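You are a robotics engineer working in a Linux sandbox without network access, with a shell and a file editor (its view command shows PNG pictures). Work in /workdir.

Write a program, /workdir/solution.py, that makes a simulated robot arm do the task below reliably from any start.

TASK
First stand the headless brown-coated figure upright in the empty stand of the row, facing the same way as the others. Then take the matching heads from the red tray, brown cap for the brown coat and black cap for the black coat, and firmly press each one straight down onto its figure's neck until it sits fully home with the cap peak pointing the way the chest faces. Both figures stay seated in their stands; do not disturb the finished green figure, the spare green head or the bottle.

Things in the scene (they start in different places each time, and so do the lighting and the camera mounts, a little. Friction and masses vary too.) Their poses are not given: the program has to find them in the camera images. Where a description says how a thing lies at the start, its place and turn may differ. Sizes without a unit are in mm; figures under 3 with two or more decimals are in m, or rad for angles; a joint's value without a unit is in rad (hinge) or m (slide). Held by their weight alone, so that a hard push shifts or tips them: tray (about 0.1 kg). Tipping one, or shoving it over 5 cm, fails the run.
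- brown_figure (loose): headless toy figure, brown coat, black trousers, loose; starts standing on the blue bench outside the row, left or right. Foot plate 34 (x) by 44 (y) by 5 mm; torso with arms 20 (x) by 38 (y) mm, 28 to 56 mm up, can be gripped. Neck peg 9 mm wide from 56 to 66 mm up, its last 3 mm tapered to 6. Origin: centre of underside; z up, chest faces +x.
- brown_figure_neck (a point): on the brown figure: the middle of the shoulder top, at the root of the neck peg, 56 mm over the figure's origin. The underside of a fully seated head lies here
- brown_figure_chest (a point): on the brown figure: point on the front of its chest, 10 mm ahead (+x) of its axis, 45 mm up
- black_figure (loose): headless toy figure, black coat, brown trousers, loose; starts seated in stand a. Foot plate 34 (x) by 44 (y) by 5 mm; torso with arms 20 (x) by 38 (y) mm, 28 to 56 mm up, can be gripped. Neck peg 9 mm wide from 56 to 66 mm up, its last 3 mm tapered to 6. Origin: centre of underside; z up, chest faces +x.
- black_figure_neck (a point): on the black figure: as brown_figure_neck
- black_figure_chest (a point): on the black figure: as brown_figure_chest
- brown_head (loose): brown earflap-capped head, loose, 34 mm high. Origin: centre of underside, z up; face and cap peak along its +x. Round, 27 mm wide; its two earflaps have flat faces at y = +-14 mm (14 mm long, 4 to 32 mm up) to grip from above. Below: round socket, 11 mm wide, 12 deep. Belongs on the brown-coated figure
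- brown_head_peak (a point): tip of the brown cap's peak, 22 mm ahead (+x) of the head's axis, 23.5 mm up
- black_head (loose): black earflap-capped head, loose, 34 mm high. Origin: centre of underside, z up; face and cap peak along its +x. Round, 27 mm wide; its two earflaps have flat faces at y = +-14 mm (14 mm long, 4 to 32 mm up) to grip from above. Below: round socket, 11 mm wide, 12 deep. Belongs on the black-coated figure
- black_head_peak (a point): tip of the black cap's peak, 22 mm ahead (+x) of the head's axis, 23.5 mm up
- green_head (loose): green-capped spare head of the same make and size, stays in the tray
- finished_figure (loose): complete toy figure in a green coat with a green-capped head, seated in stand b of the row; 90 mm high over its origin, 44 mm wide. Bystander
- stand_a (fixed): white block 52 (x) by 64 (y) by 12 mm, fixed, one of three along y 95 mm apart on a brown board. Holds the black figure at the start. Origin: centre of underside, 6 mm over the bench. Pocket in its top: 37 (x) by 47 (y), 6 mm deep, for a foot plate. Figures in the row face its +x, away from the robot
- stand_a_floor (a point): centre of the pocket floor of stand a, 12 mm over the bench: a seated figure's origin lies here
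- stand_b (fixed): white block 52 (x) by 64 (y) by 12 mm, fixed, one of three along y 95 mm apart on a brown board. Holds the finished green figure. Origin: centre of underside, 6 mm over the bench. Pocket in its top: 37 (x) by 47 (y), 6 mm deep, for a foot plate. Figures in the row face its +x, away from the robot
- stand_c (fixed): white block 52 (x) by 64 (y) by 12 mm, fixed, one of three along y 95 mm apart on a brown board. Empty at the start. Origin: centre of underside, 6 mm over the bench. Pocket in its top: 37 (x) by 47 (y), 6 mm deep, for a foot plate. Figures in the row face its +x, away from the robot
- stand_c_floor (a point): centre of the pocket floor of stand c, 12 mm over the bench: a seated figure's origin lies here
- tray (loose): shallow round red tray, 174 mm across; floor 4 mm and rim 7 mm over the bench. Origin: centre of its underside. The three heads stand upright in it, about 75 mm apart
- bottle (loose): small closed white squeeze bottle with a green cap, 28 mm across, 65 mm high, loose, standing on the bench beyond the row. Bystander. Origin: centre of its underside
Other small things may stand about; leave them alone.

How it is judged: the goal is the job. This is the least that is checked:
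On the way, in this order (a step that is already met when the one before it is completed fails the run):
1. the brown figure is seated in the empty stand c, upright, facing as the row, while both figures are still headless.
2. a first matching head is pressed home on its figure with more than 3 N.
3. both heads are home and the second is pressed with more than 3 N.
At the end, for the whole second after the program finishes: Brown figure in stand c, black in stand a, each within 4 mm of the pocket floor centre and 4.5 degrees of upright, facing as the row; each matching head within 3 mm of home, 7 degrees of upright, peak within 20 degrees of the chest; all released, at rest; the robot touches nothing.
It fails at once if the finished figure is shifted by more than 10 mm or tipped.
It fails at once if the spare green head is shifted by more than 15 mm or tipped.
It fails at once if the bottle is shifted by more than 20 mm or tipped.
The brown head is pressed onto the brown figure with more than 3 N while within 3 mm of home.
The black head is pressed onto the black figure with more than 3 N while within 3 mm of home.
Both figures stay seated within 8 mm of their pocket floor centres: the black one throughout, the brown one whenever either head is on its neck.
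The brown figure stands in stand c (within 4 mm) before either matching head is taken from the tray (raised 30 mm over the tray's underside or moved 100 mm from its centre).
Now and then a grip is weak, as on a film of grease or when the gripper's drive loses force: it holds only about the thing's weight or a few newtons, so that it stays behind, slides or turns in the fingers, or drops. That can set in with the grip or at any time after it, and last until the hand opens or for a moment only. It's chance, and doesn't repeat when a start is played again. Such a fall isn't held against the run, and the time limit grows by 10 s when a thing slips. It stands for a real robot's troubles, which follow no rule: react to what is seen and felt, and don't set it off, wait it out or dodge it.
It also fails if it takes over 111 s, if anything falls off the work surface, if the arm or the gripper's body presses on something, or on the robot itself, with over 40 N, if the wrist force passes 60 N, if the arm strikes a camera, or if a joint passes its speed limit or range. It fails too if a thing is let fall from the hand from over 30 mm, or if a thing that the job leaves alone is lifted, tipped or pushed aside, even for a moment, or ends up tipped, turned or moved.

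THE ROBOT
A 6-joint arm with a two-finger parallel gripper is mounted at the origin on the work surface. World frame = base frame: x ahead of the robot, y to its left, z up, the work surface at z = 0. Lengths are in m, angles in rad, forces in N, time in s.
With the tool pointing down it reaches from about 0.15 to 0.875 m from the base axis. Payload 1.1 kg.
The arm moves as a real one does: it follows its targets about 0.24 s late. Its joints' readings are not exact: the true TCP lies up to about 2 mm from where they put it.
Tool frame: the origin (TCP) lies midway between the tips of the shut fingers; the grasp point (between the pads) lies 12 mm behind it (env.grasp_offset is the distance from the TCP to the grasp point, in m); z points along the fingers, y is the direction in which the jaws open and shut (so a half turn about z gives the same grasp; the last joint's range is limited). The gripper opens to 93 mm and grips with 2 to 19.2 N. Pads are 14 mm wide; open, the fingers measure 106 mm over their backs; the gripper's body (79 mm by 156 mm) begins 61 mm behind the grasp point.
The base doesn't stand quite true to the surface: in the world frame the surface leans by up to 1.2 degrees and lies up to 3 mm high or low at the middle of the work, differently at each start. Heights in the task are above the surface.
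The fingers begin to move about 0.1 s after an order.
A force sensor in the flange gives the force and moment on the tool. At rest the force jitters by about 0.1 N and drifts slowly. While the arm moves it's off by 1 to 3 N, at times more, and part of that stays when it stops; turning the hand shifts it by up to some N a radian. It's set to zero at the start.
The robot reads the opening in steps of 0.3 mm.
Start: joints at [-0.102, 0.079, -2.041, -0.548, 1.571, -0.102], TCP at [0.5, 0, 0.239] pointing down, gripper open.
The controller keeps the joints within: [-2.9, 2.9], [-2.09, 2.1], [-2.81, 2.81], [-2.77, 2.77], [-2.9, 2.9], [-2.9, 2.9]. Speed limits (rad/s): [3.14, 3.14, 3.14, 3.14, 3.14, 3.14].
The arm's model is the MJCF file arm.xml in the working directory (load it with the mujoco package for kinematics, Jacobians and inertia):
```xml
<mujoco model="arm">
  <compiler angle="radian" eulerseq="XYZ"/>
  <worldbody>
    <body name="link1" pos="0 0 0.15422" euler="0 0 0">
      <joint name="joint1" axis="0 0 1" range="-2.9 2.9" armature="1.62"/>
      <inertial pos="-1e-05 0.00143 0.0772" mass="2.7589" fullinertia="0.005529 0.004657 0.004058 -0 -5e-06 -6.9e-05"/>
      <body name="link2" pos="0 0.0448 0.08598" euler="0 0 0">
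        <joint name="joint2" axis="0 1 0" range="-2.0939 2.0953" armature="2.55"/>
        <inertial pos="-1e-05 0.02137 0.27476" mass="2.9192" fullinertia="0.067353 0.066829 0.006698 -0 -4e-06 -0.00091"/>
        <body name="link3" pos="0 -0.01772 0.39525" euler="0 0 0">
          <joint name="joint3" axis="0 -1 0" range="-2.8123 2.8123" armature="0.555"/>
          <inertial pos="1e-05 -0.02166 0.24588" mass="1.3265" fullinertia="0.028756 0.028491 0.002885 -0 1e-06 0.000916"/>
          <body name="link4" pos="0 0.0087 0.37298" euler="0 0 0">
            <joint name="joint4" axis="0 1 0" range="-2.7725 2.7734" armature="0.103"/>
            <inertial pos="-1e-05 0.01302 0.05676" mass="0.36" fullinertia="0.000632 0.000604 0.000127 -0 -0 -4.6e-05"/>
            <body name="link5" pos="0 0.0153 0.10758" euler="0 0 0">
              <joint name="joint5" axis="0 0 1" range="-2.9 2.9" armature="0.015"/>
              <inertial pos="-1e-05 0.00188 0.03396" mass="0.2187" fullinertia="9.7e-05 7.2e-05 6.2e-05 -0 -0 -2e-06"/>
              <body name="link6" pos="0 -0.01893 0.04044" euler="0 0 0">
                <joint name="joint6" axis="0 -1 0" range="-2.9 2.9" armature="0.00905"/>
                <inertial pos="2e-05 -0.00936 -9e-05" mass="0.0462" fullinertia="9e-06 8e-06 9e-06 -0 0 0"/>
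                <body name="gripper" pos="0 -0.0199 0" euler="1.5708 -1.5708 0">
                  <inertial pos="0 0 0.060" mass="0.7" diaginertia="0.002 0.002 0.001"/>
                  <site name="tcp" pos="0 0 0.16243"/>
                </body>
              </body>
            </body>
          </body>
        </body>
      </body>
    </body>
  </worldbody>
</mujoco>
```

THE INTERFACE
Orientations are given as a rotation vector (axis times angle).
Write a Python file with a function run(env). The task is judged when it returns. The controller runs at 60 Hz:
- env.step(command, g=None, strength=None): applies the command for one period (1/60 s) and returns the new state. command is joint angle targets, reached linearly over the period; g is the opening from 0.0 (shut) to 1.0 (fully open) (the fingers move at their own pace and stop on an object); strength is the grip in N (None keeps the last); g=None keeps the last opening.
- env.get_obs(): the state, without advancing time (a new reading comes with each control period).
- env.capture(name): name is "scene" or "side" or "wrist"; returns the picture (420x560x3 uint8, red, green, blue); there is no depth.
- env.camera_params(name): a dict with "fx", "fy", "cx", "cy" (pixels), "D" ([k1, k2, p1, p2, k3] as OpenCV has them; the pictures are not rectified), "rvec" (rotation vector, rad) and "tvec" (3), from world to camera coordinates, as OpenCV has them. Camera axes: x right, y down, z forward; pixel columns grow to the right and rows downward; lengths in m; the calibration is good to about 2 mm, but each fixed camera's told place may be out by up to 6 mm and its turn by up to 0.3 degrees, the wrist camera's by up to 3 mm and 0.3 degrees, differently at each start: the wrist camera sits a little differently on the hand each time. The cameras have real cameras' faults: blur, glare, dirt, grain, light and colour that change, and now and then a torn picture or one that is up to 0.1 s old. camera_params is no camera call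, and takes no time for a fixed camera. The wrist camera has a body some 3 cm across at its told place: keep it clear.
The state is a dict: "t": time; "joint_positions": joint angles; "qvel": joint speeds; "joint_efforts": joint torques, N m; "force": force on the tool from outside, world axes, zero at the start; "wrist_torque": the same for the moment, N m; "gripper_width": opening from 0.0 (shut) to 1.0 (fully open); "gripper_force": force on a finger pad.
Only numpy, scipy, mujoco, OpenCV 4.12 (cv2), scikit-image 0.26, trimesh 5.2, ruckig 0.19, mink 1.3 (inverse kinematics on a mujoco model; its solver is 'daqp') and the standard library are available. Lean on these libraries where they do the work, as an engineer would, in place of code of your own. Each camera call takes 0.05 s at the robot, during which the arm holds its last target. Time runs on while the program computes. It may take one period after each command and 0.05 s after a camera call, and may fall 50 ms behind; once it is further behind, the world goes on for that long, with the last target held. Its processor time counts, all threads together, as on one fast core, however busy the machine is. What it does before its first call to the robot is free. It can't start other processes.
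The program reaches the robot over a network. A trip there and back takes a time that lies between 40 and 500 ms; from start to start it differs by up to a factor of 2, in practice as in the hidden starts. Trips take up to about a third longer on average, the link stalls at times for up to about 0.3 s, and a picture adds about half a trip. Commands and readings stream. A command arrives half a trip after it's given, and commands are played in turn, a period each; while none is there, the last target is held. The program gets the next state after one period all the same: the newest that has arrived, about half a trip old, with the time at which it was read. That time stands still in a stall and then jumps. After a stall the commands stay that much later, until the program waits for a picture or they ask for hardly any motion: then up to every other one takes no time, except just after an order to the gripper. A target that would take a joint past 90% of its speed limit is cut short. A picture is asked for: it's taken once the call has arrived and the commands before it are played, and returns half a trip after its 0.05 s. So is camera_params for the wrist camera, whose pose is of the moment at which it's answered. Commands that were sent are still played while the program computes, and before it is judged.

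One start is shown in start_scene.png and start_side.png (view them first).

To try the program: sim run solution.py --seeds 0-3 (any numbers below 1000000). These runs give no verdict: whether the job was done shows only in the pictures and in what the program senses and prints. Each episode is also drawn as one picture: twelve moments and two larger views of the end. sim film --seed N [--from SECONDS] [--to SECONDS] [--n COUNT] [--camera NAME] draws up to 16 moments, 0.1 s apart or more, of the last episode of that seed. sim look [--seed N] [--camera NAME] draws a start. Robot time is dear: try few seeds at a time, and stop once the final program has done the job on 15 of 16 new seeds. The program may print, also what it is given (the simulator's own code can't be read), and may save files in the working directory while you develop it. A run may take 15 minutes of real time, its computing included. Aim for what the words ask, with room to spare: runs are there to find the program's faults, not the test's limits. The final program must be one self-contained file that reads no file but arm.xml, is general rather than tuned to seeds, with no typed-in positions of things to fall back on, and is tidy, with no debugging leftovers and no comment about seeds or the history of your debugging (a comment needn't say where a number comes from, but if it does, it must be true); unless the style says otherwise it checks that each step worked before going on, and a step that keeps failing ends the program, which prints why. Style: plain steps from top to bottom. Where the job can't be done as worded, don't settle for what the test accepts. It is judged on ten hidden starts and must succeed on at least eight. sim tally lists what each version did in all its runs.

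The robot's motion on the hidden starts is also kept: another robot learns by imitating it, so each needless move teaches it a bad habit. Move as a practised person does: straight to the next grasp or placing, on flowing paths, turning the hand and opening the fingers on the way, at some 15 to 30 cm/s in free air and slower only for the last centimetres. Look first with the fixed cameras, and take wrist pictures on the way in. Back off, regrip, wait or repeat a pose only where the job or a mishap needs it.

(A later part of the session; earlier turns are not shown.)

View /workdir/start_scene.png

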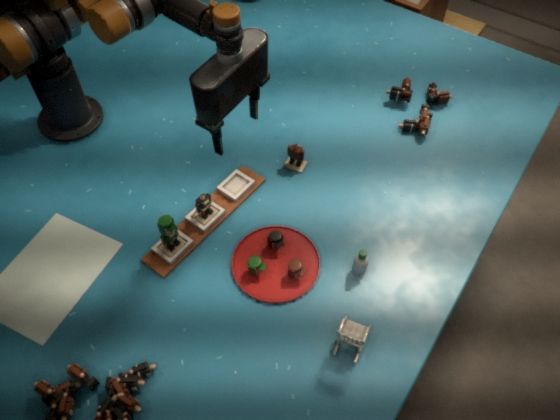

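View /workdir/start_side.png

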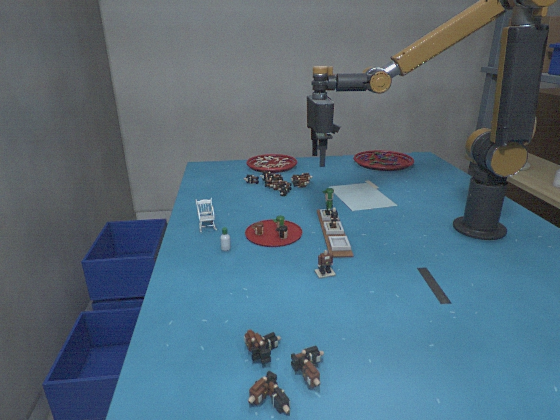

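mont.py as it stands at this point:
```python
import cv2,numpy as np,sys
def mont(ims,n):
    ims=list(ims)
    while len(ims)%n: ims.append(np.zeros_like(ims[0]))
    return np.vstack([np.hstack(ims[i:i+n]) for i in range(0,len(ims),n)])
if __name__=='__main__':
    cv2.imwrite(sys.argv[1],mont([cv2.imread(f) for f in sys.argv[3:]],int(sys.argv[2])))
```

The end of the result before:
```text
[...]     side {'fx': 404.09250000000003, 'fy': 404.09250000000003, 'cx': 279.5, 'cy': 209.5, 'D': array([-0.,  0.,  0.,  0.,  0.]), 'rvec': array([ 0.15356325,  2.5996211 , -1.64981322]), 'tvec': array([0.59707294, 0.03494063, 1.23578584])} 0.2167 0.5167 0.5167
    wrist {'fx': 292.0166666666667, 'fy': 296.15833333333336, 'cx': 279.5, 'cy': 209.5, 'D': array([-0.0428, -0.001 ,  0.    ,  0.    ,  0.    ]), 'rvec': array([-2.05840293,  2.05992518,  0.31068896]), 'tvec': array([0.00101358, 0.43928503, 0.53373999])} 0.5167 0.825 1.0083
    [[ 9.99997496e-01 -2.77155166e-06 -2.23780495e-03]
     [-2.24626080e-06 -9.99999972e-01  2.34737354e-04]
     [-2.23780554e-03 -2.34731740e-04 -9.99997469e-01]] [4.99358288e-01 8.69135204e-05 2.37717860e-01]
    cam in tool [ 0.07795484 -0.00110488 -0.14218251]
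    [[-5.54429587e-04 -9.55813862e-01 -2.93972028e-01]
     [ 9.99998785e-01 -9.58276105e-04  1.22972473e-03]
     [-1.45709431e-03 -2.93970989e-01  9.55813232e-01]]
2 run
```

```bash
cd /workdir; cat > bp.py <<'E'
import numpy as np,cv2,pickle
d=pickle.load(open('data/p0_0.pkl','rb'))
P=d['wrist_p'];K=np.array([[P['fx'],0,P['cx']],[0,P['fy'],P['cy']],[0,0,1]]);R=cv2.Rodrigues(P['rvec'])[0];C=-R.T@P['tvec']
def bp(u,v,z):
    n=cv2.undistortPoints(np.array([[[u,v]]],float),K,P['D']).ravel();r=R.T@np.r_[n,1];return (C+r*(z-C[2])/r[2]).round(4)
for n,a in dict(fig=(196,139,.066),c=(246,220,.018),a=(318,241,.078),b=(412,260,.102),brown=(308,28,.038),black=(371,68,.038),green=(305,95,.038),tray=(326,62,.005)).items(): print(n,bp(*a))
print(C)
for u,v in[(0,0),(559,0),(0,250),(559,250)]: print(bp(u,v,0))
for c in ['scene','side']:
    P=d[c+'_p'];R=cv2.Rodrigues(P['rvec'])[0];print(-R.T@P['tvec'])
E
python bp.py
```

```text
fig [0.5571 0.0887 0.066 ]
c [0.4513 0.0447 0.018 ]
a [ 0.4476 -0.0423  0.078 ]
b [ 0.436 -0.14   0.102]
brown [ 0.6674 -0.0291  0.038 ]
black [ 0.6295 -0.0982  0.038 ]
green [ 0.6018 -0.0273  0.038 ]
tray [ 0.6405 -0.054   0.005 ]
[0.57763296 0.0011606  0.37973153]
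[0.7169 0.3323 0.    ]
[ 0.7168 -0.3318  0.    ]
[0.398  0.4172 0.    ]
[ 0.3971 -0.4167  0.    ]
[ 0.89061403 -0.52122034  0.91226773]
[0.7096568  1.00600472 0.56305334]
```

```bash
cd /workdir; cat > plib.py <<'E'
import numpy as np, pickle, mujoco, cv2
from scipy.spatial.transform import Rotation as Rot
m=mujoco.MjModel.from_xml_path('arm.xml'); dd=mujoco.MjData(m)
def fk(q):
    dd.qpos[:]=q; mujoco.mj_kinematics(m,dd); return dd.site_xpos[0].copy(), dd.site_xmat[0].reshape(3,3).copy()
def down(yaw,tilt=0): return Rot.from_euler('ZYX',[yaw,tilt,np.pi]).as_matrix()
def ik(p,R,q):
    q=q.copy();J=np.zeros((6,6))
    for _ in range(8):
        p0,R0=fk(q); e=np.r_[p-p0,Rot.from_matrix(R@R0.T).as_rotvec()]
        if abs(e).max()<1e-6:break
        mujoco.mj_comPos(m,dd);mujoco.mj_jacSite(m,dd,J[:3],J[3:],0);q+=np.linalg.solve(J,e)
    return q
class A:
    def __init__(s,env):
        s.env=env;s.o=env.get_obs();s.q=np.array(s.o['joint_positions']);s.x=np.r_[fk(s.q)[0],0,0];s.log=[];s.pics=[];s.g=1;s.st=None
    def step(s):
        s.q=ik(s.x[:3],down(*s.x[3:]),s.q);s.o=s.env.step(s.q,s.g,s.st);s.log.append((s.x.copy(),s.q.copy(),s.g,s.o))
    def go(s,x,T):
        x=np.r_[x,np.zeros(5-len(x))];x0=s.x.copy();n=int(T*60)
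        for i in range(1,n+1):
            u=i/n;s.x=x0+(x-x0)*u**3*(10-15*u+6*u*u);s.step()
    def wait(s,T):
        for i in range(int(T*60)):s.step()
    def pic(s,name,cam='wrist',w=.5):
        s.wait(w);im=s.env.capture(cam);o=s.env.get_obs();P=s.env.camera_params(cam);s.pics.append(dict(name=name,cam=cam,im=im,o=o,P=P,x=s.x.copy()))
    def save(s,f): pickle.dump(dict(log=s.log,pics=s.pics),open(f,'wb'))
E
cat plib.py > probe1.py; cat >> probe1.py <<'E'
def run(env):
    a=A(env); a.pic('scene','scene',0); a.pic('start',w=0)
    F=[.5571,.0887]
    a.go([*F,.11,0],1.2); a.pic('fig110')
    a.go([F[0]-.03,F[1],.075,0],.7); a.pic('fig75')
    a.go([F[0],F[1],.08,.8],.8); a.pic('figA')
    a.go([F[0],F[1],.08,-.8],1.2); a.pic('figB')
    a.go([F[0],F[1],.08,-2.3],1.2); a.pic('figC')
    a.go([.4513,.0447,.12,0],1.8); a.pic('c120')
    a.go([.4513,.0447,.07,0],.6); a.pic('c70')
    a.go([.4476,-.0423,.13,0],.8); a.pic('a130')
    a.go([.4476,-.0423,.09,0],.6); a.pic('a90')
    a.go([.5,-.0423,.12,0],.6); a.go([.6295,-.06,.09,0],.8); a.pic('t90')
    a.go([.59,-.06,.05,0],.8); a.pic('t50')
    a.go([.6295,-.0982,.055,1.57],1.2); a.pic('k1')
    a.go([.6674,-.0291,.055,.5],1.2); a.pic('b1')
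    a.go([.6674,-.0291,.055,-1.2],1.2); a.pic('b2')
    a.go([.6674,-.0291,.055,-2.6],1.2); a.pic('b3')
    a.go([.55,.19,.12,0],2);
    for g in [1,.6,.3,0]:
        a.g=g; a.pic('g%d'%(g*10),w=1.)
    a.pic('scene2','scene',0);a.pic('side2','side',0)
    a.go([.55,.19,.012,0],1.); a.wait(1); a.pic('low')
    f0=a.o['force'].copy()
    while a.x[2]>-.012 and a.o['force'][2]-f0[2]<8:
        a.x[2]-=.003/60;a.step()
    a.wait(1);a.go([.55,.19,.03,0],1.);a.wait(.5)
    a.save('data/p1.pkl')
E
sim run probe1.py --seeds 0
cat > show.py <<'E'
import pickle,cv2,sys,numpy as np
from mont import mont
d=pickle.load(open(sys.argv[1],'rb'));ims=[]
for p in d['pics']:
    im=p['im'][:,:,::-1].copy();cv2.putText(im,p['name'],(5,20),0,.7,(0,255,255),2);ims.append(im)
for i in range(0,len(ims),12): cv2.imwrite('s%d.png'%(i//12),mont(ims[i:i+12],3))
E
python show.py data/p1.pkl
```

```text
seed 0: ran (51.03 s, 0.3 s of it while the program computed)
  peaks (forces smoothed over 0.04 s; joint_speed as a share of its limit): {'wrist_N': 26.59, 'joint_speed': 0.76}
seed 0 drawn, picture: /workdir/pics/film_3_0.png
1 run
```

View /workdir/s0.png

View /workdir/s1.png

View /workdir/pics/film_3_0.png

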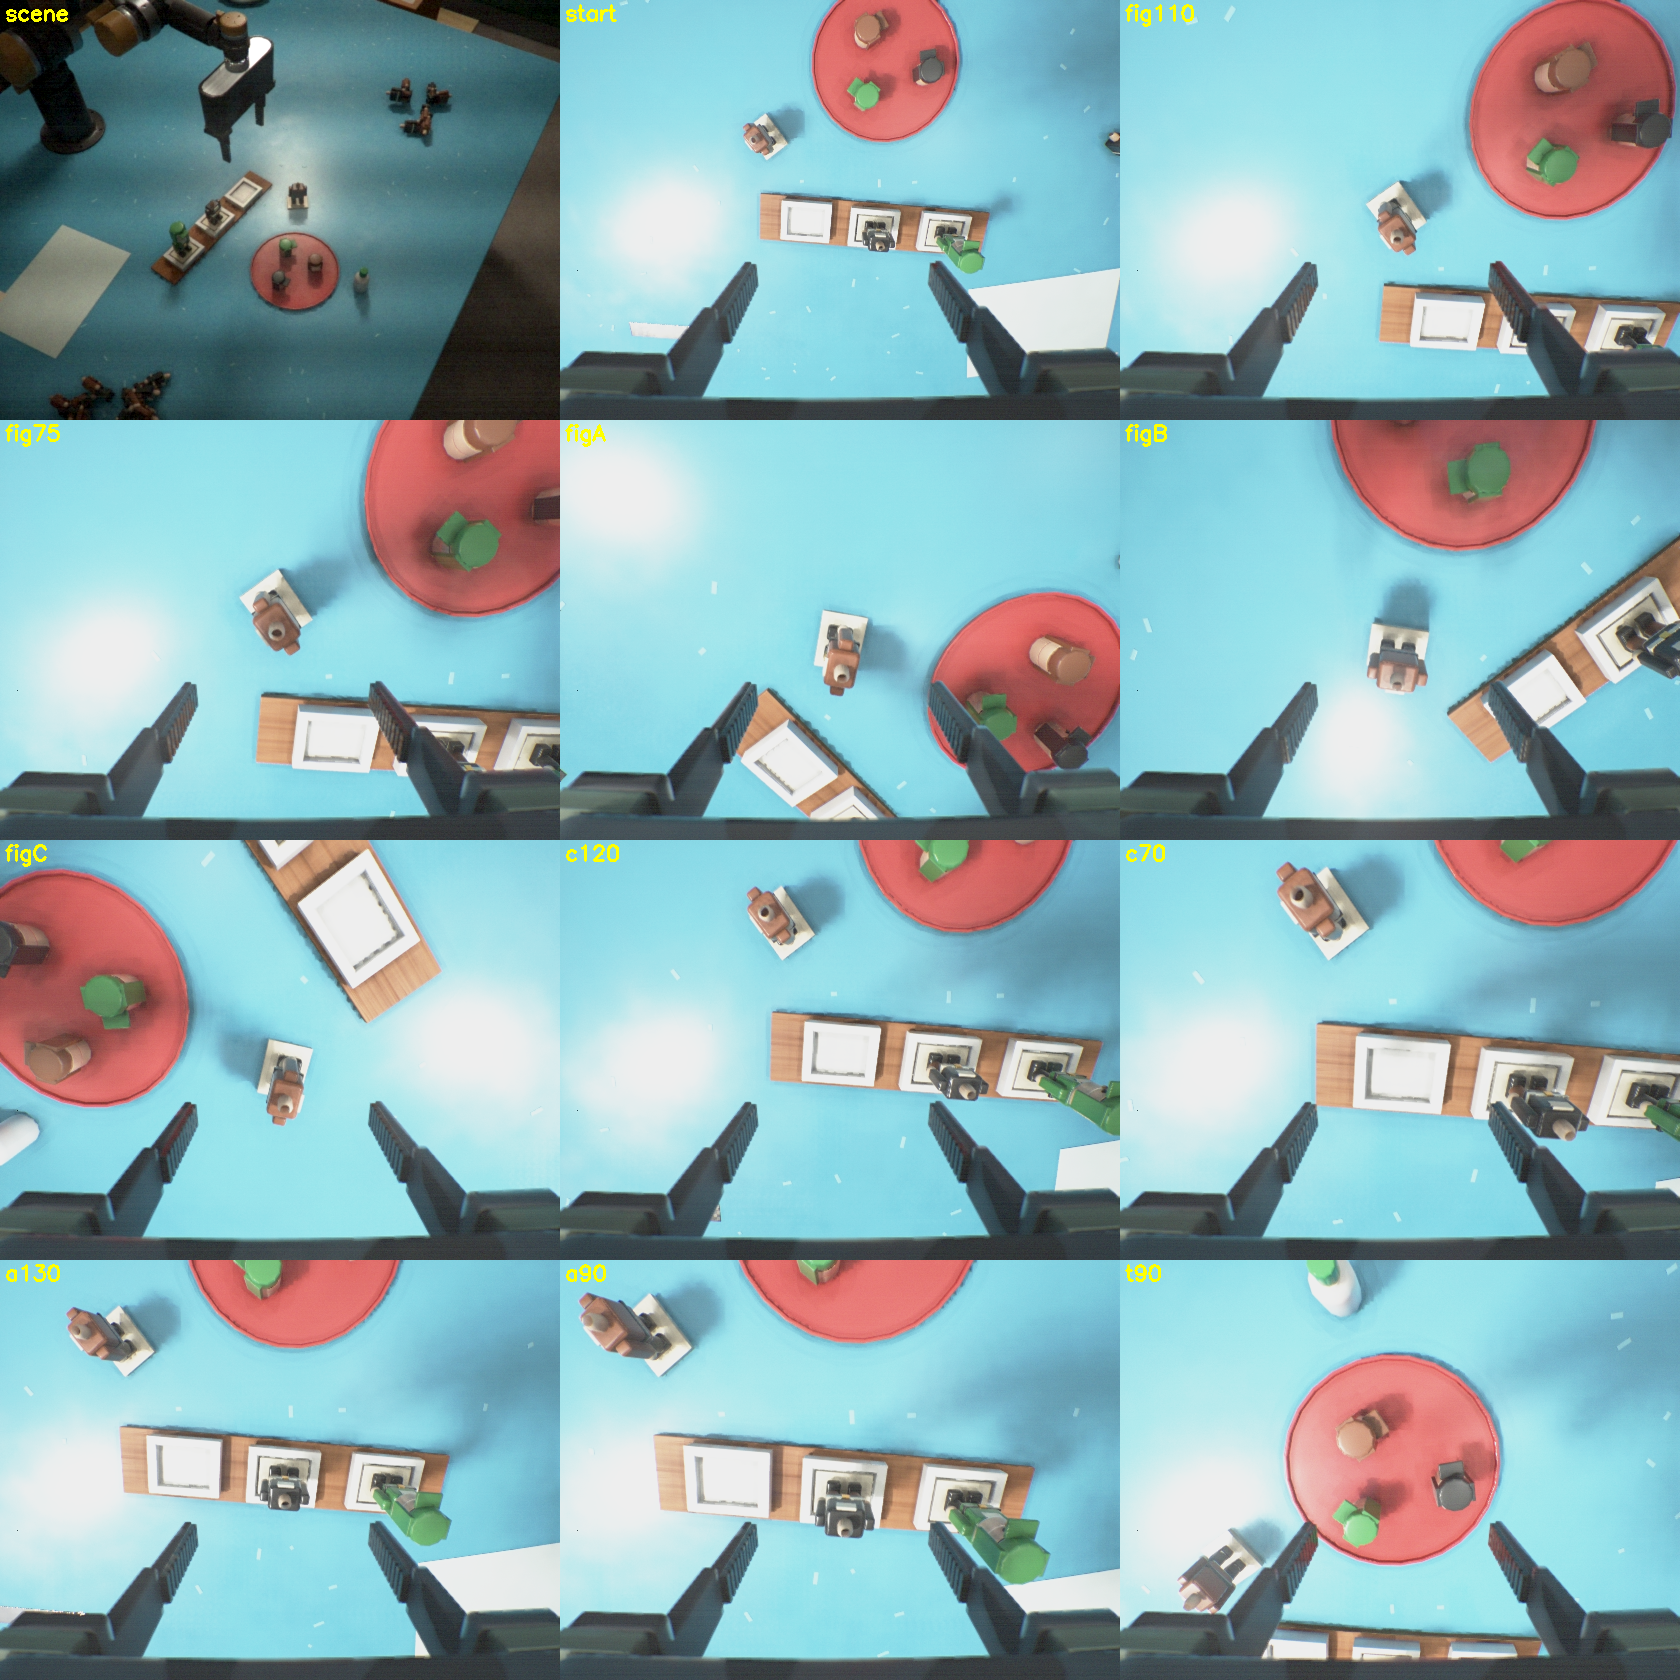

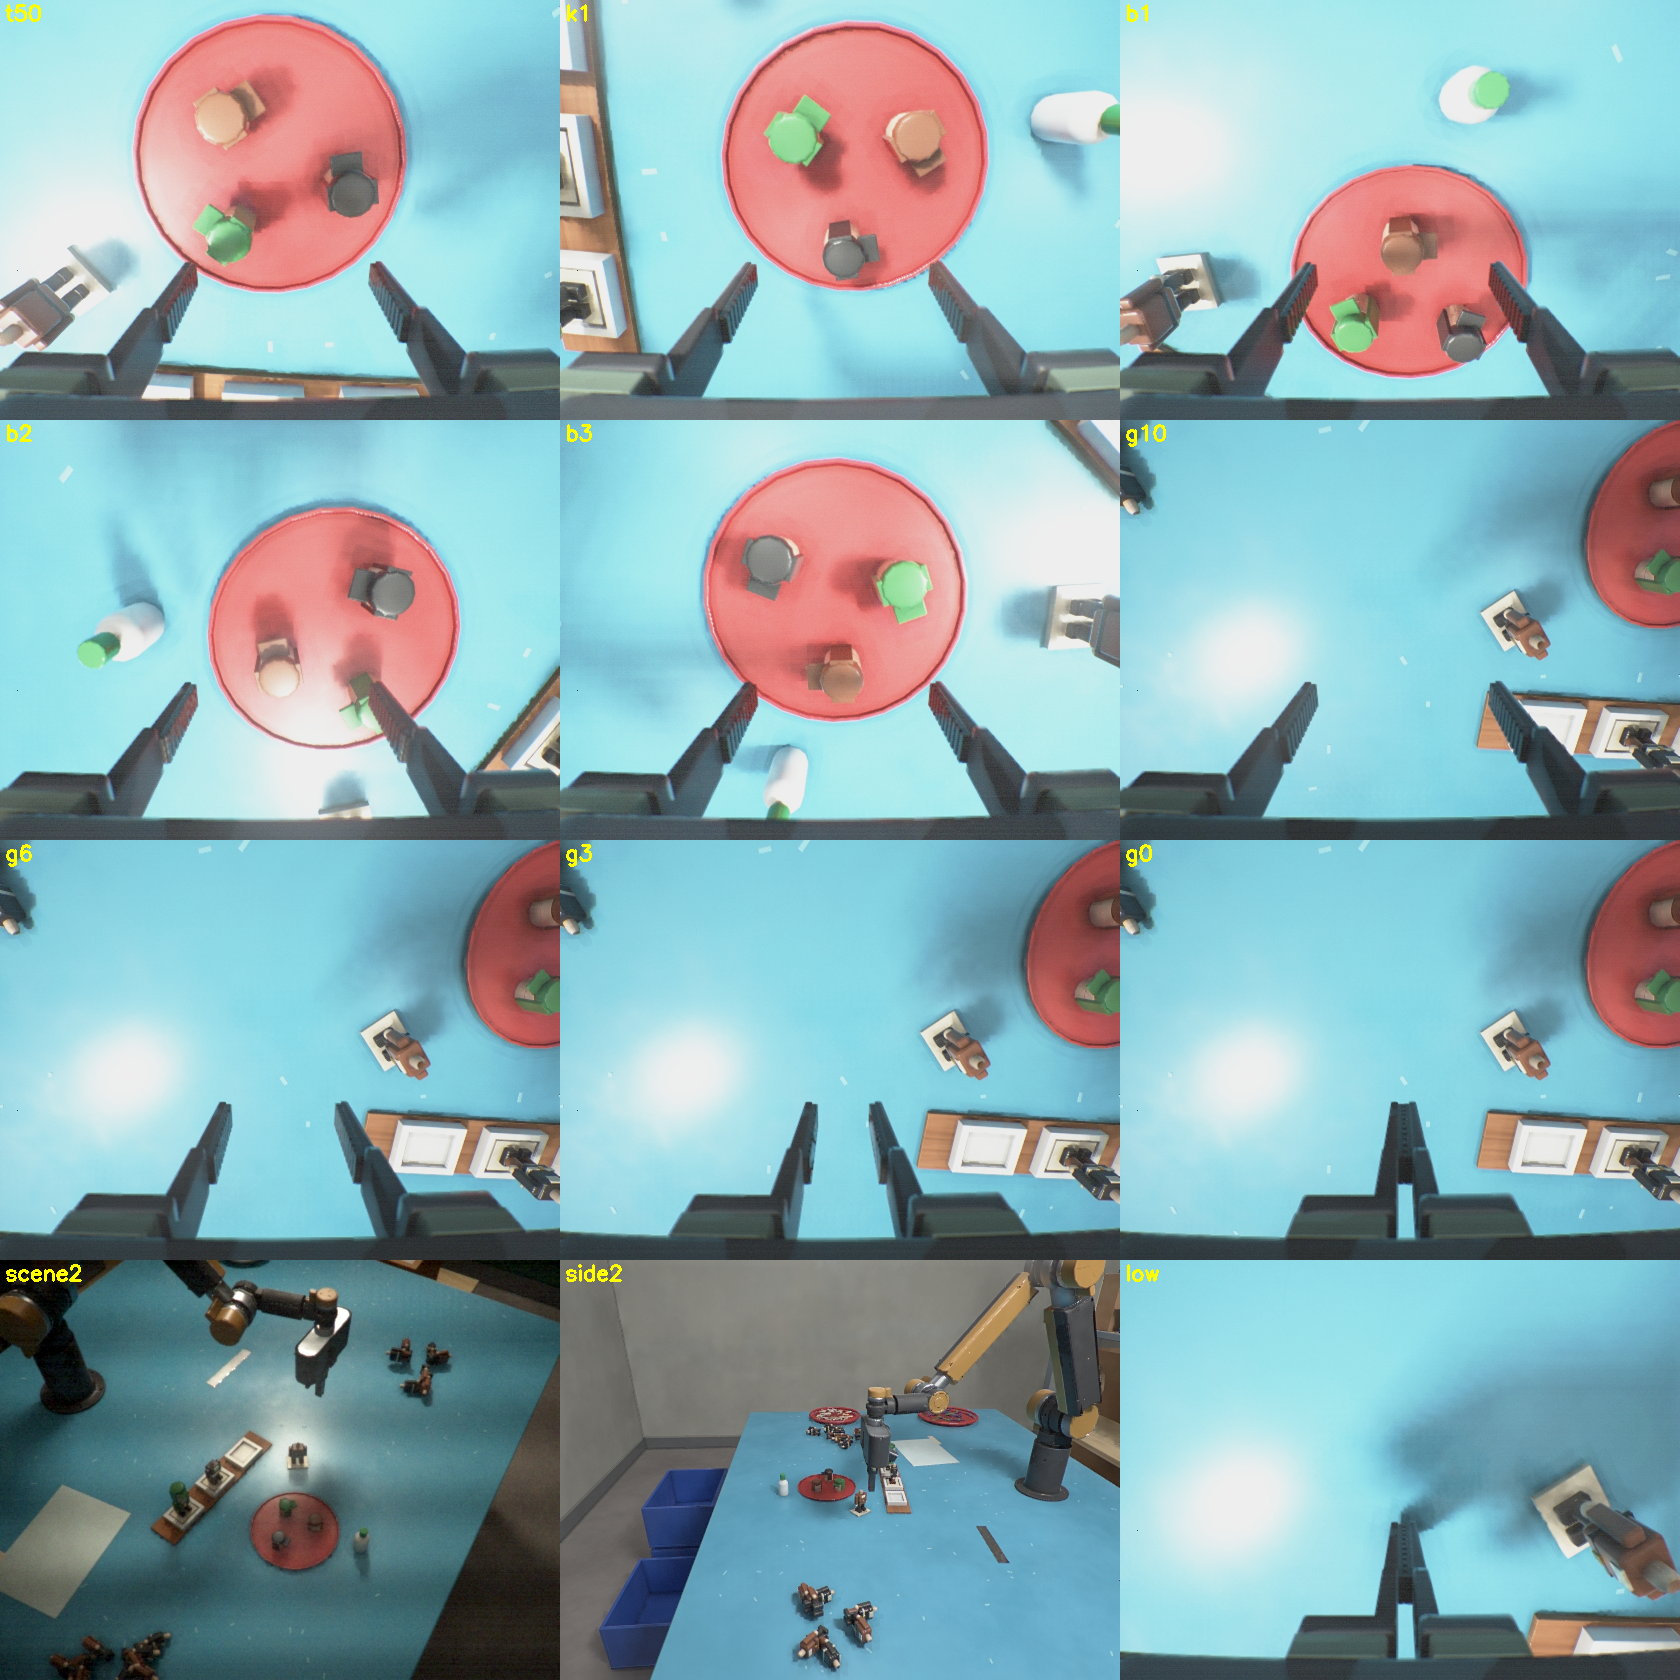

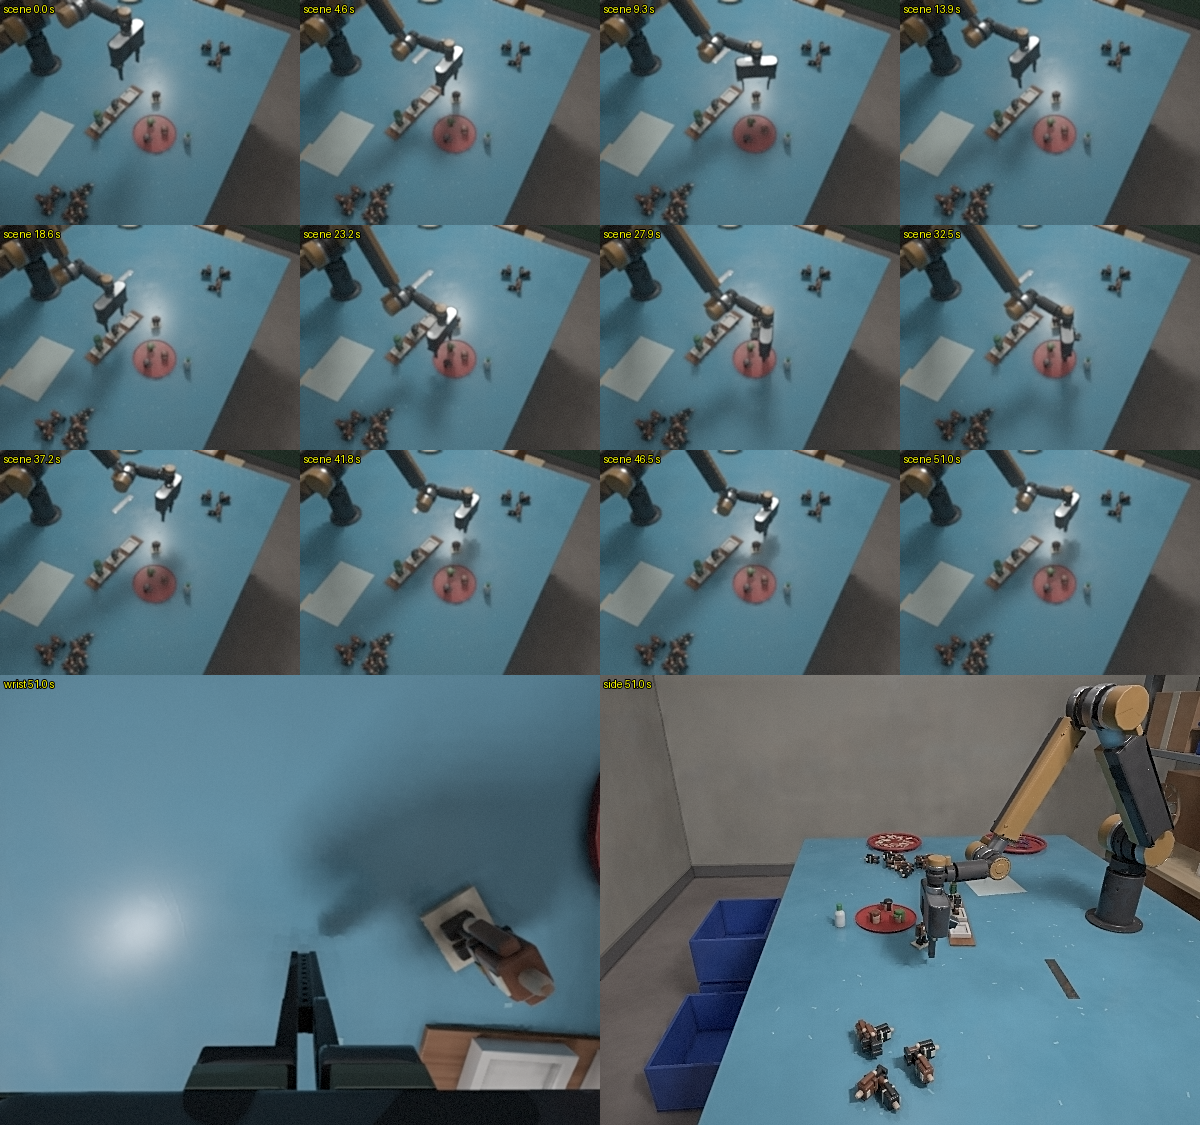

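```bash
cd /workdir; cat > z.py <<'E'
import pickle,cv2,numpy as np
from mont import mont
d=pickle.load(open('data/p1.pkl','rb'));P={p['name']:p for p in d['pics']}
def crop(n,u,v,r=50):
    im=cv2.getRectSubPix(P[n]['im'][:,:,::-1].copy(),(2*r,2*r),(u,v));im=cv2.resize(im,(400,400),interpolation=cv2.INTER_CUBIC);cv2.putText(im,n,(5,20),0,.7,(0,0,255),2);return im
cv2.imwrite('z.png',mont([crop('fig75',277,192),crop('figA',280,232),crop('figB',277,235),crop('figC',285,240),crop('c70',200,70,60),crop('t50',65,295,65),crop('a90',285,240),crop('c70',283,232,55),
crop('t50',228,115,40),crop('t50',350,182,40),crop('k1',237,132,40),crop('b2',279,245,40),crop('b3',280,255,40),crop('g10',185,290,40),crop('g10',385,290,40),crop('g0',283,290,40)],4))
from plib import fk
L=d['log'];t=np.array([l[3]['t'] for l in L]);x=np.array([l[0][:3] for l in L]);p=np.array([fk(l[3]['joint_positions'])[0] for l in L]);f=np.array([l[3]['force'] for l in L])
np.set_printoptions(precision=2,suppress=True,linewidth=170)
for i in list(range(0,150,6))+list(range(len(L)-520,len(L),8)): print(i,t[i],x[i]*1e3,p[i]*1e3,f[i],L[i][3]['wrist_torque'])
for q in d['pics']:
    pp,R=fk(q['o']['joint_positions'])
    if q['cam']=='wrist':
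        Rc=cv2.Rodrigues(q['P']['rvec'])[0];C=-Rc.T@q['P']['tvec']
        print(q['name'],q['o']['t'],(pp-q['x'][:3])*1e3,R.T@(C-pp)*1e3,cv2.Rodrigues(R.T@Rc.T)[0].ravel()*1e3,q['o']['force'],q['o']['gripper_width'],R[:,2]*1e3)
E
python z.py
```

View /workdir/z.png

```text
0 0.7167 [499.37   0.09 237.74] [499.37   0.09 237.87] [0.02 0.01 0.04] [ 0. -0. -0.]
6 0.8667 [499.82   0.79 236.74] [499.37   0.09 237.87] [ 0.02 -0.06 -0.19] [ 0.   -0.01 -0.01]
12 0.9583 [501.91   3.99 232.12] [499.37   0.09 237.87] [-0.07  0.01  0.21] [ 0.    0.01 -0.  ]
18 1.05 [506.22  10.61 222.58] [499.41   0.08 237.9 ] [-0.11 -0.15 -0.18] [-0.  0.  0.]
24 1.15 [512.69  20.55 208.25] [499.89   0.09 238.21] [ 0.08 -0.15 -0.25] [-0.01  0.   -0.  ]
30 1.2333 [520.81  33.   190.29] [500.76   1.1  237.39] [-0.2  -0.32  0.08] [-0.03  0.01 -0.01]
36 1.3333 [529.74  46.7  170.55] [503.04   4.56 232.34] [-0.99 -0.15  0.42] [-0.01  0.02  0.  ]
42 1.45 [538.5   60.15 151.17] [508.05  12.2  220.89] [-0.37 -0.96  0.45] [-0.01  0.01 -0.01]
48 1.5667 [546.15  71.89 134.24] [514.86  23.14 204.44] [-0.7   0.01  0.13] [0.01 0.02 0.  ]
54 1.6333 [551.94  80.78 121.42] [518.51  29.7  194.3 ] [-0.2  -0.3   0.94] [-0.01  0.02  0.01]
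60 1.7583 [555.48  86.22 113.58] [527.58  43.57 174.26] [-0.4   0.21 -0.41] [0.   0.01 0.01]
66 1.85 [556.93  88.43 110.38] [534.66  54.52 158.33] [ 0.41 -0.15 -0.24] [ 0. -0. -0.]
72 1.9333 [557.1  88.7 110. ] [540.57  64.02 144.4 ] [0.64 0.19 0.36] [0.01 0.   0.01]
78 2.0583 [557.1  88.7 110. ] [547.61  75.76 127.11] [ 0.02  0.12 -0.11] [ 0.   -0.   -0.01]
84 2.15 [557.1  88.7 110. ] [551.16  81.67 118.5 ] [-0.46  0.61 -0.64] [ 0.01 -0.01  0.01]
90 2.25 [557.1  88.7 110. ] [554.    85.4  113.71] [-0.3   0.12  0.18] [ 0.01  0.01 -0.01]
96 2.325 [557.1  88.7 110. ] [555.36  86.83 112.16] [-0.24  0.12  0.07] [ 0.    0.01 -0.  ]
102 2.975 [557.1  88.7 110. ] [557.1   88.66 110.08] [-0.26 -0.29  0.02] [-0.01  0.    0.  ]
108 3.0917 [556.04  88.7  108.76] [557.1   88.68 110.04] [-0.09  0.03  0.03] [-0.01  0.   -0.  ]
114 3.1833 [551.82  88.7  103.84] [557.1   88.69 110.02] [-0.11 -0.21 -0.16] [ 0.    0.01 -0.  ]
120 3.2917 [544.76  88.7   95.61] [557.11  88.7  110.02] [-0.21 -0.12 -0.09] [0.   0.01 0.01]
126 3.3917 [536.87  88.7   86.4 ] [557.46  88.75 110.15] [-0.02 -0.2   0.31] [-0.01 -0.    0.  ]
132 3.4667 [530.59  88.7   79.08] [556.72  88.78 109.14] [-0.21  0.24  0.43] [0.02 0.01 0.  ]
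138 3.5917 [527.52  88.7   75.49] [551.36  88.75 102.97] [0.13 0.45 0.22] [ 0.02 -0.02  0.01]
144 3.7 [527.1  88.7  75. ] [544.39  88.74  94.79] [ 0.13 -0.1   0.32] [ 0.01 -0.01 -0.01]
1736 39.0167 [550. 190. 120.] [550. 190. 120.] [ 0.12 -0.2   0.17] [ 0.   -0.01 -0.01]
1744 39.125 [550. 190. 120.] [550. 190. 120.] [ 0.1  -0.09  0.08] [-0.  0. -0.]
1752 39.275 [550. 190. 120.] [550. 190. 120.] [ 0.18 -0.11  0.07] [-0. -0. -0.]
1760 39.4 [550. 190. 120.] [550. 190. 120.] [ 0.17 -0.24  0.15] [ 0.   -0.01  0.  ]
1768 40.675 [550.   190.   119.45] [550. 190. 120.] [ 0.06 -0.04 -0.03] [-0.   -0.01 -0.  ]
1776 40.7917 [550.   190.   112.28] [550. 190. 120.] [0.21 0.03 0.26] [-0.01  0.   -0.01]
1784 40.925 [550.  190.   94.6] [550. 190. 120.] [-0.02 -0.04 -0.01] [ 0.01  0.   -0.01]
1792 41.0417 [550.   190.    69.37] [549.96 189.99 119.94] [-0.05  0.12  0.2 ] [ 0.01 -0.    0.  ]
1800 41.1917 [550.   190.    43.22] [550.62 190.16 115.04] [-0.12 -0.05  0.72] [0.01 0.01 0.  ]
1808 41.325 [550.   190.    23.18] [550.58 190.15 100.25] [0.46 0.55 0.66] [ 0.   -0.    0.01]
1816 41.4667 [550.   190.    13.43] [550.58 190.15  77.22] [ 0.22 -0.12 -0.29] [-0.   -0.01 -0.  ]
1824 41.6 [550. 190.  12.] [550.38 190.09  53.09] [ 0.22 -0.01  0.11] [ 0.02 -0.   -0.  ]
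1832 41.7417 [550. 190.  12.] [549.84 189.96  31.27] [0.45 0.16 0.16] [ 0.02 -0.01  0.  ]
1840 41.8833 [550. 190.  12.] [549.4  189.85  18.57] [-0.39  0.19  0.28] [ 0.01 -0.01 -0.01]
1848 41.9833 [550. 190.  12.] [549.38 189.85  14.88] [ 0.03 -0.12  0.05] [0.01 0.01 0.01]
1856 42.15 [550. 190.  12.] [549.48 189.87  12.83] [-0.01  0.15  0.2 ] [0.01 0.   0.01]
1864 42.275 [550. 190.  12.] [549.8  189.95  12.47] [-0.   -0.07  0.16] [-0.01 -0.   -0.  ]
1872 42.3833 [550. 190.  12.] [549.92 189.98  12.28] [-0.27 -0.04  0.15] [-0.02 -0.01 -0.  ]
1880 42.5417 [550. 190.  12.] [549.97 189.99  12.12] [-0.14  0.07  0.26] [0.01 0.01 0.  ]
1888 42.675 [550. 190.  12.] [549.99 190.    12.05] [-0.08  0.11  0.29] [-0.01  0.   -0.01]
1896 42.7917 [550. 190.  12.] [549.99 190.    12.02] [ 0.01 -0.1   0.19] [-0.01  0.    0.01]
1904 42.9417 [550. 190.  12.] [550.   190.    12.01] [-0.14  0.13  0.16] [ 0.01 -0.    0.01]
1912 43.0667 [550. 190.  12.] [550. 190.  12.] [-0.1   0.03  0.19] [-0.01  0.    0.  ]
1920 43.7583 [550.   190.    11.65] [550. 190.  12.] [-0.12  0.08  0.31] [0.01 0.   0.01]
1928 43.875 [550.   190.    11.25] [550. 190.  12.] [-0.02 -0.09  0.27] [0.01 0.01 0.01]
1936 44.0167 [550.   190.    10.85] [550.04 190.01  11.99] [-0.16 -0.2   0.47] [0.   0.01 0.01]
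1944 44.1583 [550.   190.    10.45] [549.95 189.99  11.6 ] [-0.13 -0.02  0.17] [0. 0. 0.]
1952 44.2917 [550.   190.    10.05] [549.94 189.99  11.37] [-0.07  0.07  0.29] [-0.    0.01 -0.  ]
1960 44.4167 [550.   190.     9.65] [549.99 190.    11.11] [-0.37 -0.02  0.19] [ 0.01  0.01 -0.  ]
1968 44.5583 [550.   190.     9.25] [550.06 190.02  10.77] [-0.24  0.1   0.27] [0.01 0.   0.  ]
1976 44.65 [550.   190.     8.85] [550.03 190.01  10.48] [-0.18 -0.27  0.2 ] [-0.  0. -0.]
1984 44.8167 [550.   190.     8.45] [549.98 190.     9.96] [-0.14  0.02  0.39] [0. 0. 0.]
1992 44.9333 [550.   190.     8.05] [549.94 189.99   9.59] [-0.01  0.35  0.06] [ 0.01  0.01 -0.01]
2000 45.0833 [550.   190.     7.65] [550.04 190.01   9.2 ] [-0.13 -0.06  0.27] [-0.01  0.01 -0.  ]
2008 45.2333 [550.   190.     7.25] [550.05 190.01   8.76] [-0.33 -0.21  0.15] [-0.01  0.    0.  ]
2016 45.35 [550.   190.     6.85] [550.02 190.01   8.39] [-0.2  -0.14  0.22] [ 0.    0.01 -0.  ]
2024 45.4917 [550.   190.     6.45] [550.01 190.01   7.96] [-0.06 -0.27  0.25] [ 0.01  0.02 -0.01]
2032 45.5583 [550.   190.     6.05] [550.01 190.     7.76] [-0.28 -0.24  0.21] [ 0.    0.01 -0.  ]
2040 45.75 [550.   190.     5.65] [550.   190.     7.18] [-0.26  0.15  0.21] [0.01 0.01 0.01]
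2048 45.8833 [550.   190.     5.25] [550.   190.     6.78] [-0.29  0.02  0.29] [0.01 0.01 0.  ]
2056 45.9917 [550.   190.     4.85] [550.   190.     6.45] [-0.32  0.21  0.26] [-0.  0.  0.]
2064 46.15 [550.   190.     4.45] [550.   190.     5.98] [-0.18  0.23  0.42] [ 0.01 -0.    0.  ]
2072 46.2917 [550.   190.     4.05] [550.   190.     5.55] [-0.09  0.1   0.16] [ 0.01  0.01 -0.  ]
2080 46.425 [550.   190.     3.65] [550.   190.     5.15] [-0.19  0.34  0.07] [-0.01  0.    0.02]
2088 46.5667 [550.   190.     3.25] [550.   190.     4.73] [-0.3   0.2   0.54] [0.   0.01 0.  ]
2096 46.7 [550.   190.     2.85] [550.05 190.02   4.59] [-2.95 -0.64  4.2 ] [-0.14  0.53  0.02]
2104 46.825 [550.   190.     2.45] [550.08 190.02   4.55] [-6.29 -1.93  8.26] [-0.3   1.16  0.02]
2112 46.9583 [550.  190.    2.4] [550.11 190.03   4.52] [-9.69 -2.72 11.98] [-0.46  1.73  0.01]
2120 47.0917 [550.  190.    2.4] [550.13 190.04   4.49] [-12.64  -3.65  15.62] [-0.68  2.28  0.03]
2128 47.225 [550.  190.    2.4] [550.15 190.05   4.47] [-15.6   -4.88  18.78] [-0.84  2.81  0.03]
2136 47.3583 [550.  190.    2.4] [550.16 190.05   4.46] [-16.28  -4.97  19.81] [-0.88  2.95  0.03]
2144 47.5 [550.  190.    2.4] [550.16 190.05   4.46] [-16.58  -4.98  20.17] [-0.9   3.    0.04]
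2152 47.625 [550.  190.    2.4] [550.16 190.05   4.46] [-16.59  -5.07  20.36] [-0.9   3.    0.04]
2160 47.7583 [550.  190.    2.4] [550.16 190.05   4.46] [-16.56  -5.09  20.56] [-0.9   3.02  0.02]
2168 47.8917 [550.   190.     2.43] [550.16 190.05   4.46] [-16.43  -5.18  20.52] [-0.91  3.02  0.02]
2176 48.025 [550.   190.     3.67] [550.16 190.05   4.46] [-16.55  -5.    20.44] [-0.91  3.01  0.04]
2184 48.1417 [550.   190.     7.53] [550.16 190.05   4.46] [-16.86  -5.09  20.49] [-0.91  3.03  0.03]
2192 48.25 [550.   190.    13.63] [550.16 190.05   4.46] [-16.78  -5.09  20.53] [-0.9   3.03  0.02]
2200 48.425 [550.   190.    20.43] [550.07 190.03   4.57] [-4.42 -1.41  6.12] [-0.29  0.79  0.02]
2208 48.5667 [550.   190.    26.09] [549.66 189.97   6.62] [-0.55  0.27  0.01] [0.   0.   0.01]
2216 48.6833 [550.   190.    29.27] [550.39 190.19  12.37] [ 0.09 -0.   -0.42] [ 0.02 -0.01  0.  ]
2224 48.8167 [550. 190.  30.] [550.67 190.27  19.29] [-0.27  0.05 -0.58] [0.01 0.01 0.01]
2232 48.95 [550. 190.  30.] [550.44 190.22  24.69] [ 0.47  0.11 -0.53] [0.01 0.01 0.  ]
2240 49.0667 [550. 190.  30.] [550.28 190.18  27.69] [ 0.26 -0.26  0.06] [-0. -0.  0.]
2248 49.2333 [550. 190.  30.] [550.05 190.13  29.33] [-0.3   0.43 -0.18] [0.01 0.01 0.  ]
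start 0.525 [0.   0.   0.12] [  77.99   -1.1  -142.01] [-235.49 -233.4  1558.82] [-0.02 -0.07 -0.15] 1.001073883161512 [   -1.92     0.21 -1000.  ]
fig110 2.75 [-0.01 -0.16  0.28] [  78.04   -1.22 -141.8 ] [-235.67 -233.53 1558.68] [-0.37 -0.11 -0.07] 1.001073883161512 [    0.33     0.03 -1000.  ]
fig75 4.4417 [0.18 0.   0.2 ] [  77.9    -1.1  -141.87] [-235.62 -233.51 1558.79] [ 0.31  0.15 -0.01] 1.001073883161512 [    0.3      0.03 -1000.  ]
figA 6.25 [-0.21  0.16 -0.09] [  77.99   -0.98 -142.07] [-235.55 -233.2  1558.14] [-4.14 -0.51 -0.34] 1.001073883161512 [   -0.13     0.01 -1000.  ]
figB 8.4583 [-0.  0. -0.] [  78.     -1.05 -142.01] [-235.44 -233.5  1559.48] [ 2.73 -1.83  0.06] 1.001073883161512 [    0.01     0.   -1000.  ]
figC 10.65 [-0. -0. -0.] [  78.     -1.03 -142.01] [-235.41 -233.54 1559.77] [ 1.78 -8.35 -0.01] 1.001073883161512 [   -0.     0. -1000.]
c120 13.4667 [ 0.1   0.03 -0.05] [  77.92   -1.12 -142.06] [-235.5  -233.29 1558.32] [-0.09  0.31 -0.25] 1.001073883161512 [   -0.05     0.01 -1000.  ]
c70 15.075 [0.13 0.   0.39] [  77.97   -1.1  -141.75] [-235.71 -233.62 1558.79] [-0.14  0.07  0.41] 1.001073883161512 [    0.56     0.01 -1000.  ]
a130 16.8917 [-0.09  0.23 -0.24] [  78.01   -0.93 -142.18] [-235.32 -233.2  1559.04] [ 0.17  0.35 -0.5 ] 1.001073883161512 [   -0.46    -0.02 -1000.  ]
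a90 18.5333 [ 0.08 -0.01  0.2 ] [  77.97   -1.11 -141.86] [-235.62 -233.6  1558.79] [ 0.04 -0.08  0.48] 1.001073883161512 [    0.36    -0.06 -1000.  ]
t90 20.9417 [-0.21  0.03  0.23] [  78.15   -1.08 -141.88] [-235.56 -233.49 1558.8 ] [-0.55  0.04 -0.03] 1.001073883161512 [    0.19    -0.02 -1000.  ]
t50 22.7333 [0.15 0.   0.15] [  77.92   -1.1  -141.91] [-235.57 -233.51 1558.81] [0.16 0.4  0.17] 1.001073883161512 [    0.24    -0.03 -1000.  ]
k1 24.9167 [-0.2   0.11 -0.12] [  77.93   -1.11 -142.09] [-235.74 -233.09 1557.2 ] [-6.36 -3.42 -0.19] 1.001073883161512 [   -0.16     0.05 -1000.  ]
b1 27.2083 [-0.07 -0.34  0.01] [  78.14   -1.22 -142.01] [-235.43 -233.51 1559.56] [-2.81 -0.27 -0.22] 1.001073883161512 [    0.       0.02 -1000.  ]
b2 29.4 [ 0. -0. -0.] [  78.     -0.86 -142.01] [-235.23 -233.86 1561.83] [ 3.65 -4.23 -0.09] 1.001073883161512 [    0.      -0.01 -1000.  ]
b3 31.6583 [-0.  0. -0.] [  78.     -0.95 -142.01] [-235.33 -233.68 1560.67] [ 0.49 -9.52 -0.13] 1.001073883161512 [   -0.      -0.01 -1000.  ]
g10 35.3167 [ 0. -0. -0.] [  77.99   -1.1  -142.01] [-235.49 -233.4  1558.81] [ 0.24 -0.11 -0.09] 1.001073883161512 [    0.     0. -1000.]
g6 36.7917 [-0.  0. -0.] [  77.99   -1.1  -142.01] [-235.49 -233.4  1558.81] [ 0.29 -0.01  0.13] 0.6006443298969072 [   -0.     0. -1000.]
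g3 38.2833 [0. 0. 0.] [  77.99   -1.1  -142.01] [-235.49 -233.4  1558.81] [ 0.27 -0.13 -0.05] 0.2986254295532646 [    0.       0.01 -1000.  ]
g0 39.7833 [ 0.  0. -0.] [  77.99   -1.1  -142.01] [-235.49 -233.4  1558.81] [ 0.11 -0.16  0.02] 0.006786941580756014 [   -0.     0. -1000.]
low 43.4417 [-0.  0.  0.] [  77.99   -1.1  -142.01] [-235.49 -233.4  1558.81] [0.01 0.01 0.17] 0.006786941580756014 [   -0.     0. -1000.]
```

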